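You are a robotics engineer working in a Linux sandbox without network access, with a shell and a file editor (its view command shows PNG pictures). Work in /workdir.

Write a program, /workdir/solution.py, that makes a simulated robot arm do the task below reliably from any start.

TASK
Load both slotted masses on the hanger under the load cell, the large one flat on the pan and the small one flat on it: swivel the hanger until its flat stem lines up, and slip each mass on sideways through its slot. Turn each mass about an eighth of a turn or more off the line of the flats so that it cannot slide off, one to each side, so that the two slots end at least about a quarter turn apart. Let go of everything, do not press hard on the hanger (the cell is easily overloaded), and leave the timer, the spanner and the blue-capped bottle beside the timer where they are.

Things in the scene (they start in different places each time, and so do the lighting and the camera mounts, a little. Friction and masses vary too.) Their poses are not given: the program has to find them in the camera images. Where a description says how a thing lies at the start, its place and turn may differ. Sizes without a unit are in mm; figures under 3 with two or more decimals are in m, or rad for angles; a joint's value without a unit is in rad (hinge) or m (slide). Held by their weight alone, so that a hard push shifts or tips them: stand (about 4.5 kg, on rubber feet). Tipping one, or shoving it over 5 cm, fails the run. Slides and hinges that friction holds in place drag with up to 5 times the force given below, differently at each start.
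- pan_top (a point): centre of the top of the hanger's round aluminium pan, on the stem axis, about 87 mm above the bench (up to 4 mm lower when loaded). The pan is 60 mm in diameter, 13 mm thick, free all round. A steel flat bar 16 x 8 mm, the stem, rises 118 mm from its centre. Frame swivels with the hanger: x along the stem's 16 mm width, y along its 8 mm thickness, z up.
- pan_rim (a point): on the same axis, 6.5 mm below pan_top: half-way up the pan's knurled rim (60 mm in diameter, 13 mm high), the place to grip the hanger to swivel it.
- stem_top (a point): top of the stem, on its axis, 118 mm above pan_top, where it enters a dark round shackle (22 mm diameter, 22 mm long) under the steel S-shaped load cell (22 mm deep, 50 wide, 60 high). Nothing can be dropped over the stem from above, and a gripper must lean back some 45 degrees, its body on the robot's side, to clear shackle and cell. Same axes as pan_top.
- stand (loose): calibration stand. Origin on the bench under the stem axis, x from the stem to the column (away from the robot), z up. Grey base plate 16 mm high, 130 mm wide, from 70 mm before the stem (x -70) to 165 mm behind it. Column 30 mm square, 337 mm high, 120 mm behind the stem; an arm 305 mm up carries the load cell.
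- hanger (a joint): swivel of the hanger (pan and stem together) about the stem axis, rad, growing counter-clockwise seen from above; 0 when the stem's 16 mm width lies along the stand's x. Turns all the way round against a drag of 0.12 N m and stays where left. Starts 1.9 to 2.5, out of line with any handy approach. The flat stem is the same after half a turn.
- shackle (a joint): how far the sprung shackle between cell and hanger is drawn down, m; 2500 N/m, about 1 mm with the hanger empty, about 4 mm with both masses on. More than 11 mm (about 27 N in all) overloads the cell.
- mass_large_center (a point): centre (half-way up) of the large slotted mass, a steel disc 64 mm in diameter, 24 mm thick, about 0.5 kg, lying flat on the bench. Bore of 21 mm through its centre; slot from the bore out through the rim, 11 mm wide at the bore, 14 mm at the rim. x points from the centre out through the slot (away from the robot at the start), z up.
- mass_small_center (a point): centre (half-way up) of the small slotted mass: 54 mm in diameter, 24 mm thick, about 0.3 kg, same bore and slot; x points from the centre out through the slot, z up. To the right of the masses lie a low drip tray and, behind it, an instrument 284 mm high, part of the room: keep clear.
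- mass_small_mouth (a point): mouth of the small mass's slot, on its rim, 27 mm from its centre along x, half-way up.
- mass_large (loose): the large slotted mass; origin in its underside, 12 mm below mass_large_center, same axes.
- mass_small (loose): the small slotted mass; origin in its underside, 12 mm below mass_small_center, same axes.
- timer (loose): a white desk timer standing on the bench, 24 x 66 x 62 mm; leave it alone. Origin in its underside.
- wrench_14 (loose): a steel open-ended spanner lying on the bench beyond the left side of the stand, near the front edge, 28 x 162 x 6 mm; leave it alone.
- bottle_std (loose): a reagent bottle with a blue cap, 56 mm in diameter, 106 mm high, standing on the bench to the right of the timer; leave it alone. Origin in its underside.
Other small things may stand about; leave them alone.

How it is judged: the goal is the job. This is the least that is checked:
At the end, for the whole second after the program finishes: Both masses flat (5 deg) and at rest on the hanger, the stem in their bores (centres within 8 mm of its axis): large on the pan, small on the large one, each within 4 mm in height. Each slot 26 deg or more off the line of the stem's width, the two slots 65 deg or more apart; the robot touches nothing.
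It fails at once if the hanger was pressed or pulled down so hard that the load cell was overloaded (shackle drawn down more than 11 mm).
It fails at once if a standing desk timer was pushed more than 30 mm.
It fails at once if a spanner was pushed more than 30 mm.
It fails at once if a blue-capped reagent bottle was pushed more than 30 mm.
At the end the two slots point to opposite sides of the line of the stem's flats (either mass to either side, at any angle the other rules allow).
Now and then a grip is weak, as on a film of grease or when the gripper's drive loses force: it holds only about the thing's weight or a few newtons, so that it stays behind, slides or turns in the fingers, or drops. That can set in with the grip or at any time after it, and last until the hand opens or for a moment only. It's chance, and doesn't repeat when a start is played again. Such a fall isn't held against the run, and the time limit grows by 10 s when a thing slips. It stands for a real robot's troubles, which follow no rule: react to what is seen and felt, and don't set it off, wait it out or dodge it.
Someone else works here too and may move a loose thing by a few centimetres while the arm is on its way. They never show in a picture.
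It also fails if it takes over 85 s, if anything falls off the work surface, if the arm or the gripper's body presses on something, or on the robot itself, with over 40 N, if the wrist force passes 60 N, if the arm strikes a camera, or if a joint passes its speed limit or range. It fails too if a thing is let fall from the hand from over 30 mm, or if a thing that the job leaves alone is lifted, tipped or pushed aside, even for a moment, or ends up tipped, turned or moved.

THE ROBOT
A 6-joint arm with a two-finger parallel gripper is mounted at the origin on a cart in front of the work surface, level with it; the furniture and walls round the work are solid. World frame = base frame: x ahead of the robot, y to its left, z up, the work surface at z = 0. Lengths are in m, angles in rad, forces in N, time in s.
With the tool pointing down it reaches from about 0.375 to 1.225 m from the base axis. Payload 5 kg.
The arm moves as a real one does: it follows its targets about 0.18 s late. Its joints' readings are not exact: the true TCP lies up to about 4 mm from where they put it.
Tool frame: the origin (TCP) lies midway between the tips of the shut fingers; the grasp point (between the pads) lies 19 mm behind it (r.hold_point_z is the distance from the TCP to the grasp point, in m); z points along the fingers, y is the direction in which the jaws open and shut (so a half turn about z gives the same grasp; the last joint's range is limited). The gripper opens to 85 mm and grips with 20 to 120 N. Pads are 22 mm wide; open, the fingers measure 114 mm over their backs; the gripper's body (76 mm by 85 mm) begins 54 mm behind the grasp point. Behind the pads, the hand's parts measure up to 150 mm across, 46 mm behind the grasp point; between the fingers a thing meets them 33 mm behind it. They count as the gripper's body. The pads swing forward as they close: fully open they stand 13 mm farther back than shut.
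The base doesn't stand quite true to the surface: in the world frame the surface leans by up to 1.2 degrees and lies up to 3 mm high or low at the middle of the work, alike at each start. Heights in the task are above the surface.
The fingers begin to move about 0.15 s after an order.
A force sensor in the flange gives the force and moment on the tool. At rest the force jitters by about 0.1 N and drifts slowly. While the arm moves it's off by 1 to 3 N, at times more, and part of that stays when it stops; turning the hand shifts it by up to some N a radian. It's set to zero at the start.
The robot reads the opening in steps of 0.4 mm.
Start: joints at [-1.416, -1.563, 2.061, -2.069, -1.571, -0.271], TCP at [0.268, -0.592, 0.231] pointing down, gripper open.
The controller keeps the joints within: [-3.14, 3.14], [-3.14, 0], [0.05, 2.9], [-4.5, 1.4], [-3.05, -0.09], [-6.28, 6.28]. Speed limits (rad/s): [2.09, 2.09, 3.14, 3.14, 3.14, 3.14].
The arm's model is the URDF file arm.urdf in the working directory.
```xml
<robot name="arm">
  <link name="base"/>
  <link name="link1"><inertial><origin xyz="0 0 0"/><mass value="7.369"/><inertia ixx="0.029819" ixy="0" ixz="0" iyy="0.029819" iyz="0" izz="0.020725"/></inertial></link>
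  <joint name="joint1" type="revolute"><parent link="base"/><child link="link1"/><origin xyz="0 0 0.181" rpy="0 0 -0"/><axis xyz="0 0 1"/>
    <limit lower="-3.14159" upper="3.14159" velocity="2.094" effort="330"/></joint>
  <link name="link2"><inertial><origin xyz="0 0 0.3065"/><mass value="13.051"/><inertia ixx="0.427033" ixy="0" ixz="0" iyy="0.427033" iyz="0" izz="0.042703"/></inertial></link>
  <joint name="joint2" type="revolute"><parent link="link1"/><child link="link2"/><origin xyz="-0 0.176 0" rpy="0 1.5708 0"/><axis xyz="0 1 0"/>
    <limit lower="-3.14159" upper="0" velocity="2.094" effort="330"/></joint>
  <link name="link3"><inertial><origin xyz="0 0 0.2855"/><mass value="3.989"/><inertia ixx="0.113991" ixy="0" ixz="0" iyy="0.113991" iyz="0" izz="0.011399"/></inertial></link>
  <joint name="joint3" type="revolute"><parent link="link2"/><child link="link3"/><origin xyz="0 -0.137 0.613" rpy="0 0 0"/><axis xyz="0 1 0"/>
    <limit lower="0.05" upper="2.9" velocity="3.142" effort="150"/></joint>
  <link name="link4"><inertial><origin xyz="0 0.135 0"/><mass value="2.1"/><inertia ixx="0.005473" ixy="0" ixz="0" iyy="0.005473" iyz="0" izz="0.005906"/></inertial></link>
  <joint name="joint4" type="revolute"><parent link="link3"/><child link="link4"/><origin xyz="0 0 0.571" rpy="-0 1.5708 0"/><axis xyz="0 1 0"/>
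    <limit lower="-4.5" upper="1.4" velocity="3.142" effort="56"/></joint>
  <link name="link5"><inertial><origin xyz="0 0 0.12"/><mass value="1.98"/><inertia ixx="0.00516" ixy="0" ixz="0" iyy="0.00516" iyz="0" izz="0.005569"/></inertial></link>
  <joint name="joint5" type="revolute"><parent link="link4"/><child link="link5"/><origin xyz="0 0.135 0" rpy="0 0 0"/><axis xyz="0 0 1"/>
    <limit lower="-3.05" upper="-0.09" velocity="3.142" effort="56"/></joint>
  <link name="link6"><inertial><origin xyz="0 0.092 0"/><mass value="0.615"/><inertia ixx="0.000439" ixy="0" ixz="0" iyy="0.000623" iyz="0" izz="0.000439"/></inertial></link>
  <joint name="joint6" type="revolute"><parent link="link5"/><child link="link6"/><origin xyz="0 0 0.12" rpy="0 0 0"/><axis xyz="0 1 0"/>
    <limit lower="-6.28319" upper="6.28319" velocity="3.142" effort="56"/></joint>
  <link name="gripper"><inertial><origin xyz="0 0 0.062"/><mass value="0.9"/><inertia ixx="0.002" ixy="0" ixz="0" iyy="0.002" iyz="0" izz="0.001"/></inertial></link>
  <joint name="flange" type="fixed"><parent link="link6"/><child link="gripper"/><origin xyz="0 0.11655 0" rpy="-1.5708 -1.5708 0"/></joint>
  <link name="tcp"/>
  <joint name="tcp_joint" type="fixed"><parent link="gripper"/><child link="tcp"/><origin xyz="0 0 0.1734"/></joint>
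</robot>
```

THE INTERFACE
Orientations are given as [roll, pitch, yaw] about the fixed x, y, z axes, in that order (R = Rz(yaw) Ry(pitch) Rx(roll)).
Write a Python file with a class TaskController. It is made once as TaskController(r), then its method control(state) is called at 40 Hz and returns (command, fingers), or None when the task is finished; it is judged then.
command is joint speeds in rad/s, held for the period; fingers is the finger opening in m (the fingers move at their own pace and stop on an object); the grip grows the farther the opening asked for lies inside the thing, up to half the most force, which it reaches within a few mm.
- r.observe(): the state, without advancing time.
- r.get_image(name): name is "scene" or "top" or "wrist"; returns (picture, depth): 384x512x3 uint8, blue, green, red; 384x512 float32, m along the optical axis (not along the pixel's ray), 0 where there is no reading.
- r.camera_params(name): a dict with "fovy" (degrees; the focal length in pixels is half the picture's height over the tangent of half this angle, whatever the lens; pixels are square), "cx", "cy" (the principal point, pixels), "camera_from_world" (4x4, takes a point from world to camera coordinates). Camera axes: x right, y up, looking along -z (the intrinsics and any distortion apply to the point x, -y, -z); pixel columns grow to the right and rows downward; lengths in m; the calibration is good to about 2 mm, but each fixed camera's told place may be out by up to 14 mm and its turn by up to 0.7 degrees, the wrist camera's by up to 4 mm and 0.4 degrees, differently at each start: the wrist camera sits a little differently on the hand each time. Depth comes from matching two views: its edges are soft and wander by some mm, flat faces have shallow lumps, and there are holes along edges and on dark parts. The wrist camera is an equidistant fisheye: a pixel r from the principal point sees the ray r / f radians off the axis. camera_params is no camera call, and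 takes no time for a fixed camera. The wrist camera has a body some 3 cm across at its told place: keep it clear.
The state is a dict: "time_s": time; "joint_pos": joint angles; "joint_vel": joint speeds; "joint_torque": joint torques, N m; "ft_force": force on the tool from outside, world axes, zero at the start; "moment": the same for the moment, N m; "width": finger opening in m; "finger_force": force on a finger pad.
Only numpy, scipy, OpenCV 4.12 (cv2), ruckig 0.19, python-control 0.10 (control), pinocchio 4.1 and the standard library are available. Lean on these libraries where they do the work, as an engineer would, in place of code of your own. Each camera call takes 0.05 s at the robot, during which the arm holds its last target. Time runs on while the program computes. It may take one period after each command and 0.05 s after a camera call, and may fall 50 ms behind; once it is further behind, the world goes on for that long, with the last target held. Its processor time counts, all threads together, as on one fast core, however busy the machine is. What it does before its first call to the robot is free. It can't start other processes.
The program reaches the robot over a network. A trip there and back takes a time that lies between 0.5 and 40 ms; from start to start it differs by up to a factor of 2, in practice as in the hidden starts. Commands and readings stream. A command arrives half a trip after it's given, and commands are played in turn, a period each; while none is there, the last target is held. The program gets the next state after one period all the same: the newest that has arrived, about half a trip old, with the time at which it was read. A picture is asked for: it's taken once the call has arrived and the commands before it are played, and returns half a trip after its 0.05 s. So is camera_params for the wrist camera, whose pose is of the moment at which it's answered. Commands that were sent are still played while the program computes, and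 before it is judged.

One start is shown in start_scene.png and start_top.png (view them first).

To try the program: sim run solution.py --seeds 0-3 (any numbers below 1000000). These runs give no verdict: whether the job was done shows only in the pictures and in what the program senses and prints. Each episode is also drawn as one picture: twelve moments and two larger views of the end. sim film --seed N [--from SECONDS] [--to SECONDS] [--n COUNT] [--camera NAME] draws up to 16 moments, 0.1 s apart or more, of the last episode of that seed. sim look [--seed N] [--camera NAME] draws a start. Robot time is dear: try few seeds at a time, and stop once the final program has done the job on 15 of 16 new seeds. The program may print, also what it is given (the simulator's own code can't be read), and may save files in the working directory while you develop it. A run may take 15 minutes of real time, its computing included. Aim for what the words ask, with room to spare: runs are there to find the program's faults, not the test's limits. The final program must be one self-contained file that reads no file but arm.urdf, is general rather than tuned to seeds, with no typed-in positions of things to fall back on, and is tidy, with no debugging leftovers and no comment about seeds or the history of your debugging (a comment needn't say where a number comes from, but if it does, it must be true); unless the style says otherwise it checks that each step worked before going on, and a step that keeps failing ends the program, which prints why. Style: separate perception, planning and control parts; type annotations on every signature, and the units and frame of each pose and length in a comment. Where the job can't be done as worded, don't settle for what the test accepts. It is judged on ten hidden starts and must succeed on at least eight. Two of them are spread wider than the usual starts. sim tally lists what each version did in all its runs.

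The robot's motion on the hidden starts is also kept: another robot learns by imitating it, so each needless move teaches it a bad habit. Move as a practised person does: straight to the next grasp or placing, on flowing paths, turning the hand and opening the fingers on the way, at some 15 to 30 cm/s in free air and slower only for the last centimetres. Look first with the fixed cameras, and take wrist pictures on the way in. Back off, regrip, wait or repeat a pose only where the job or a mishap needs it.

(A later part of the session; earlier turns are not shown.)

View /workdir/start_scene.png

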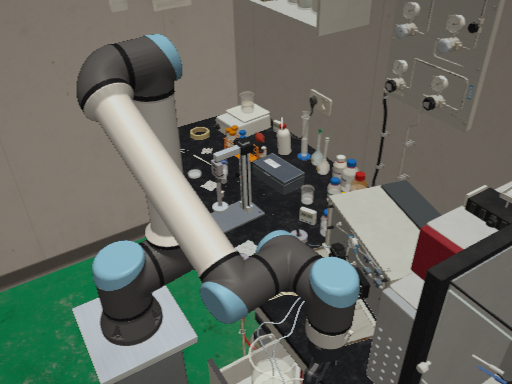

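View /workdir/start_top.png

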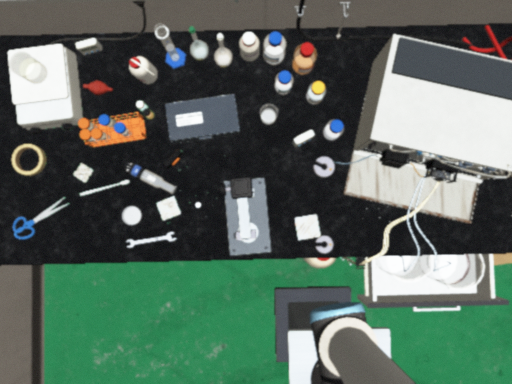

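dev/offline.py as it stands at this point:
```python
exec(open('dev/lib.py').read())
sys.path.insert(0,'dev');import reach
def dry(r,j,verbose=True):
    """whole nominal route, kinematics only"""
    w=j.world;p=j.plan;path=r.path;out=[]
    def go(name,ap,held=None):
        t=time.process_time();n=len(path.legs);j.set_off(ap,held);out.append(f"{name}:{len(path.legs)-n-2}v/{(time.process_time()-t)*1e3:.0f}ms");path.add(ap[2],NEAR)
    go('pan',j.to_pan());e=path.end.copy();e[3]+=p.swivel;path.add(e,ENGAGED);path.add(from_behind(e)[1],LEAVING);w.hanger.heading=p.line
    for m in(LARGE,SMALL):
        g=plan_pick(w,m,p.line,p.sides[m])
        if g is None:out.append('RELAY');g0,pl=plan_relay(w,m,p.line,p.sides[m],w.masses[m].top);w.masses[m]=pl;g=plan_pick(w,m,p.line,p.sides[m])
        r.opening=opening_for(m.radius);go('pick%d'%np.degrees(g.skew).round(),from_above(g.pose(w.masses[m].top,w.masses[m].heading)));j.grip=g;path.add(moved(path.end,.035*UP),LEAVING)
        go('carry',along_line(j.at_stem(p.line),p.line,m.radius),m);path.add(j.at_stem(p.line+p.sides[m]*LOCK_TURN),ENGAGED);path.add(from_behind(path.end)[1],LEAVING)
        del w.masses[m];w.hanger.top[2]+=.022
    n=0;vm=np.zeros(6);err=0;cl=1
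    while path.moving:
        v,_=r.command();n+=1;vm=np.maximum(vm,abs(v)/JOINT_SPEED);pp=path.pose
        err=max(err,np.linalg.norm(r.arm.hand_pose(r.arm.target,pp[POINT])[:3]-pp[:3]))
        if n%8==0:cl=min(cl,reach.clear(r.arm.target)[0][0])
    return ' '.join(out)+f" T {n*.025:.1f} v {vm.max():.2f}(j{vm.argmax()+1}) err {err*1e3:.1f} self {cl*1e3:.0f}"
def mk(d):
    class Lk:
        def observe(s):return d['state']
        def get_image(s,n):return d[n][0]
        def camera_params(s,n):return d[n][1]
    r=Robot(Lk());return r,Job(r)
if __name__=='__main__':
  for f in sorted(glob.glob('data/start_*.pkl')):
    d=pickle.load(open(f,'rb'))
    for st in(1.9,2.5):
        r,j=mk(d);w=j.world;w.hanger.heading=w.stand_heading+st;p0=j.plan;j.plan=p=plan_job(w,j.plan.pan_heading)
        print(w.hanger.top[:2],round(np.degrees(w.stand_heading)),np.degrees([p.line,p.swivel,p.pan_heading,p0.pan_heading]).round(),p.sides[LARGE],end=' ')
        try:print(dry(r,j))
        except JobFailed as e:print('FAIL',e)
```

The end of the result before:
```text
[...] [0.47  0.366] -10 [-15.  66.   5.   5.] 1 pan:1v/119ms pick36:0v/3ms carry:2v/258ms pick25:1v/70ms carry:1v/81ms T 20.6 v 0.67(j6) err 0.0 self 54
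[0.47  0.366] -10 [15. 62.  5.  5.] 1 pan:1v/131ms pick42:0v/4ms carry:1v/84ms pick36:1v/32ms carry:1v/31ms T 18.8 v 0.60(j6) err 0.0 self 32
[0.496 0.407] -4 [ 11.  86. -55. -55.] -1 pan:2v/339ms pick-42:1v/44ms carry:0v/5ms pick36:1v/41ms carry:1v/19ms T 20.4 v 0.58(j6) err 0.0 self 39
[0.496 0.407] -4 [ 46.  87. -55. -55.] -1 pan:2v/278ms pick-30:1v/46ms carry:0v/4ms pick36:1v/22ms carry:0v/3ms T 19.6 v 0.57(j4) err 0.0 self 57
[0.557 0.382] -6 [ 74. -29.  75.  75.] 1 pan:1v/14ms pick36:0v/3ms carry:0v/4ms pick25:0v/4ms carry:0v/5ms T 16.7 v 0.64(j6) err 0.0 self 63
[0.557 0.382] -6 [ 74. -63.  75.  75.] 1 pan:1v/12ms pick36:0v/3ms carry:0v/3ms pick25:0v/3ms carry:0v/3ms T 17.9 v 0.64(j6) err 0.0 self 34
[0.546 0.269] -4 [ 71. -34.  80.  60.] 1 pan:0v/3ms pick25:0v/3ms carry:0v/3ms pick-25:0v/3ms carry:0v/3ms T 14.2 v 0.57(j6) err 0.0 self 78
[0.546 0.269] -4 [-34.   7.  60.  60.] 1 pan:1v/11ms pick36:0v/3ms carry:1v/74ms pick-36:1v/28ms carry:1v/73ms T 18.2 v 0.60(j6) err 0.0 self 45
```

```bash
cd /workdir; cat > dev/t7.py <<'E'
exec(open('dev/offline.py').read().split("if __name__")[0])
np.set_printoptions(precision=1)
fs=sorted(glob.glob('data/start_*.pkl'))
for k in(3,4,5):
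    r,j=mk(pickle.load(open(fs[k],'rb')));w=j.world
    print(k,w.hanger.top*1e3,np.degrees(w.stand_heading),[(d.top*1e3,np.degrees(d.heading)) for d in w.masses.values()])
    h=np.radians(np.arange(-40,121,10.));print(np.degrees(h));print(stand_costs(w,h,h));print(reach_cost(from_behind(Grip.planned(.03).pose(w.hanger.top,h))[0]))
    lines=w.stand_heading+np.radians(np.arange(-40,81,10.));print(np.degrees(lines))
    for m in(LARGE,SMALL):
        print(m.name,'grasp',grasp_costs(w,m,Grip.planned(m.radius,SKEWS).pose(w.masses[m].top,w.masses[m].heading)))
        for s in(1,-1):print(s,loading_costs(w,m,w.masses[m],lines,s).min(1))
E
python dev/t7.py
```

```text
3 [487.8 387.5  90.8] 9.101546186944079 [(array([470. , 137.5,  27.8]), np.float64(90.0)), (array([475. ,   2.5,  27.8]), np.float64(70.0))]
[-40. -30. -20. -10.   0.  10.  20.  30.  40.  50.  60.  70.  80.  90. 100. 110. 120.]
[ 0.   0.   0.   0.   0.   0.   0.   0.5  0.7  0.3  0.   0.   0.   0.   0.6  1.1 47.8]
[0.  0.  0.  0.  0.  0.  0.6 1.3 1.5 1.2 0.5 0.  0.  0.  0.  0.  0. ]
[-30.9 -20.9 -10.9  -0.9   9.1  19.1  29.1  39.1  49.1  59.1  69.1  79.1  89.1]
large mass grasp [185.4  63.2   0.3   0.    0.2   0.9   1.7  49.3]
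1 [2.  1.8 1.7 1.7 2.3 2.8 2.7 4.6 5.3 3.3 2.8 2.  2.9]
-1 [1.7 1.7 1.7 1.7 2.3 2.3 1.6 0.4 0.3 0.8 0.8 1.  0.6]
small mass grasp [  1.5   0.    0.    0.    1.1   1.8  57.3 128.7]
1 [4.1 3.4 1.9 2.1 2.6 2.4 2.3 5.4 6.1 6.3 6.2 4.1 6.1]
-1 [4.1 3.4 1.9 2.1 2.3 1.6 0.4 0.1 0.3 0.7 0.6 1.  2.7]
4 [470.1 366.   87. ] -9.760195507775464 [(array([585. , 147.5,  24. ]), np.float64(90.0)), (array([482.5, -52.5,  24. ]), np.float64(100.0))]
[-40. -30. -20. -10.   0.  10.  20.  30.  40.  50.  60.  70.  80.  90. 100. 110. 120.]
[  0.    0.    0.    0.    0.    0.    0.8   1.5   1.6   1.2   0.7   0.    0.5   1.   39.8 110.2 180.5]
[ 0.   0.   0.   0.   0.   0.3  1.6 28.6 43.5 10.9  1.4  0.1  0.   0.   0.   0.   0. ]
[-49.8 -39.8 -29.8 -19.8  -9.8   0.2  10.2  20.2  30.2  40.2  50.2  60.2  70.2]
large mass grasp [409. 409. 409. 392.   0.   0.   0.   0.]
1 [4.1 4.1 4.1 4.1 4.1 4.2 5.  5.7 5.3 5.3 5.6 5.7 6.4]
-1 [87.9 17.6  5.   4.5  4.1  4.1  4.1  4.1  4.1  4.2  4.9  5.7  4.8]
small mass grasp [371.7 409.  409.  409.    0.    0.    0.    0. ]
1 [0.1 0.1 0.2 0.4 0.6 0.8 1.7 2.6 2.7 2.6 3.  3.1 3.9]
-1 [84.  13.9  1.4  1.2  0.9  0.8  1.   1.   1.2  1.5  2.2  3.1  3.1]
5 [495.9 406.5  89.3] -4.2010282249249045 [(array([607.5, 157.5,  26.3]), np.float64(80.0)), (array([ 430. , -100. ,   26.3]), np.float64(59.99999999999999))]
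[-40. -30. -20. -10.   0.  10.  20.  30.  40.  50.  60.  70.  80.  90. 100. 110. 120.]
[  0.    0.    0.    0.    0.    0.    0.    0.    0.    0.    0.    0.    0.2   0.7   1.3  71.1 141.4]
[0.  0.  0.  0.  0.  0.  0.  0.6 0.9 0.6 0.  0.  0.  0.  0.  0.  0. ]
[-44.2 -34.2 -24.2 -14.2  -4.2   5.8  15.8  25.8  35.8  45.8  55.8  65.8  75.8]
large mass grasp [  0.    0.    0.    0.    1.4  19.8  96.  168.7]
1 [ 4.1  4.1  4.1  4.1  2.7  3.   3.4  5.6  5.6  5.6  6.3  6.7 19.1]
-1 [4.1 4.1 4.1 4.1 2.  1.9 1.2 0.2 0.1 0.1 0.5 1.  5.6]
small mass grasp [409.  409.  409.  317.5   0.    0.    0.    0. ]
1 [0.1 0.1 0.1 0.1 0.1 0.1 0.1 0.1 0.1 0.2 0.2 0.3 0.7]
-1 [83.9 13.6  1.   0.5  0.1  0.1  0.1  0.1  0.1  0.2  0.2  0.3  0.1]
```

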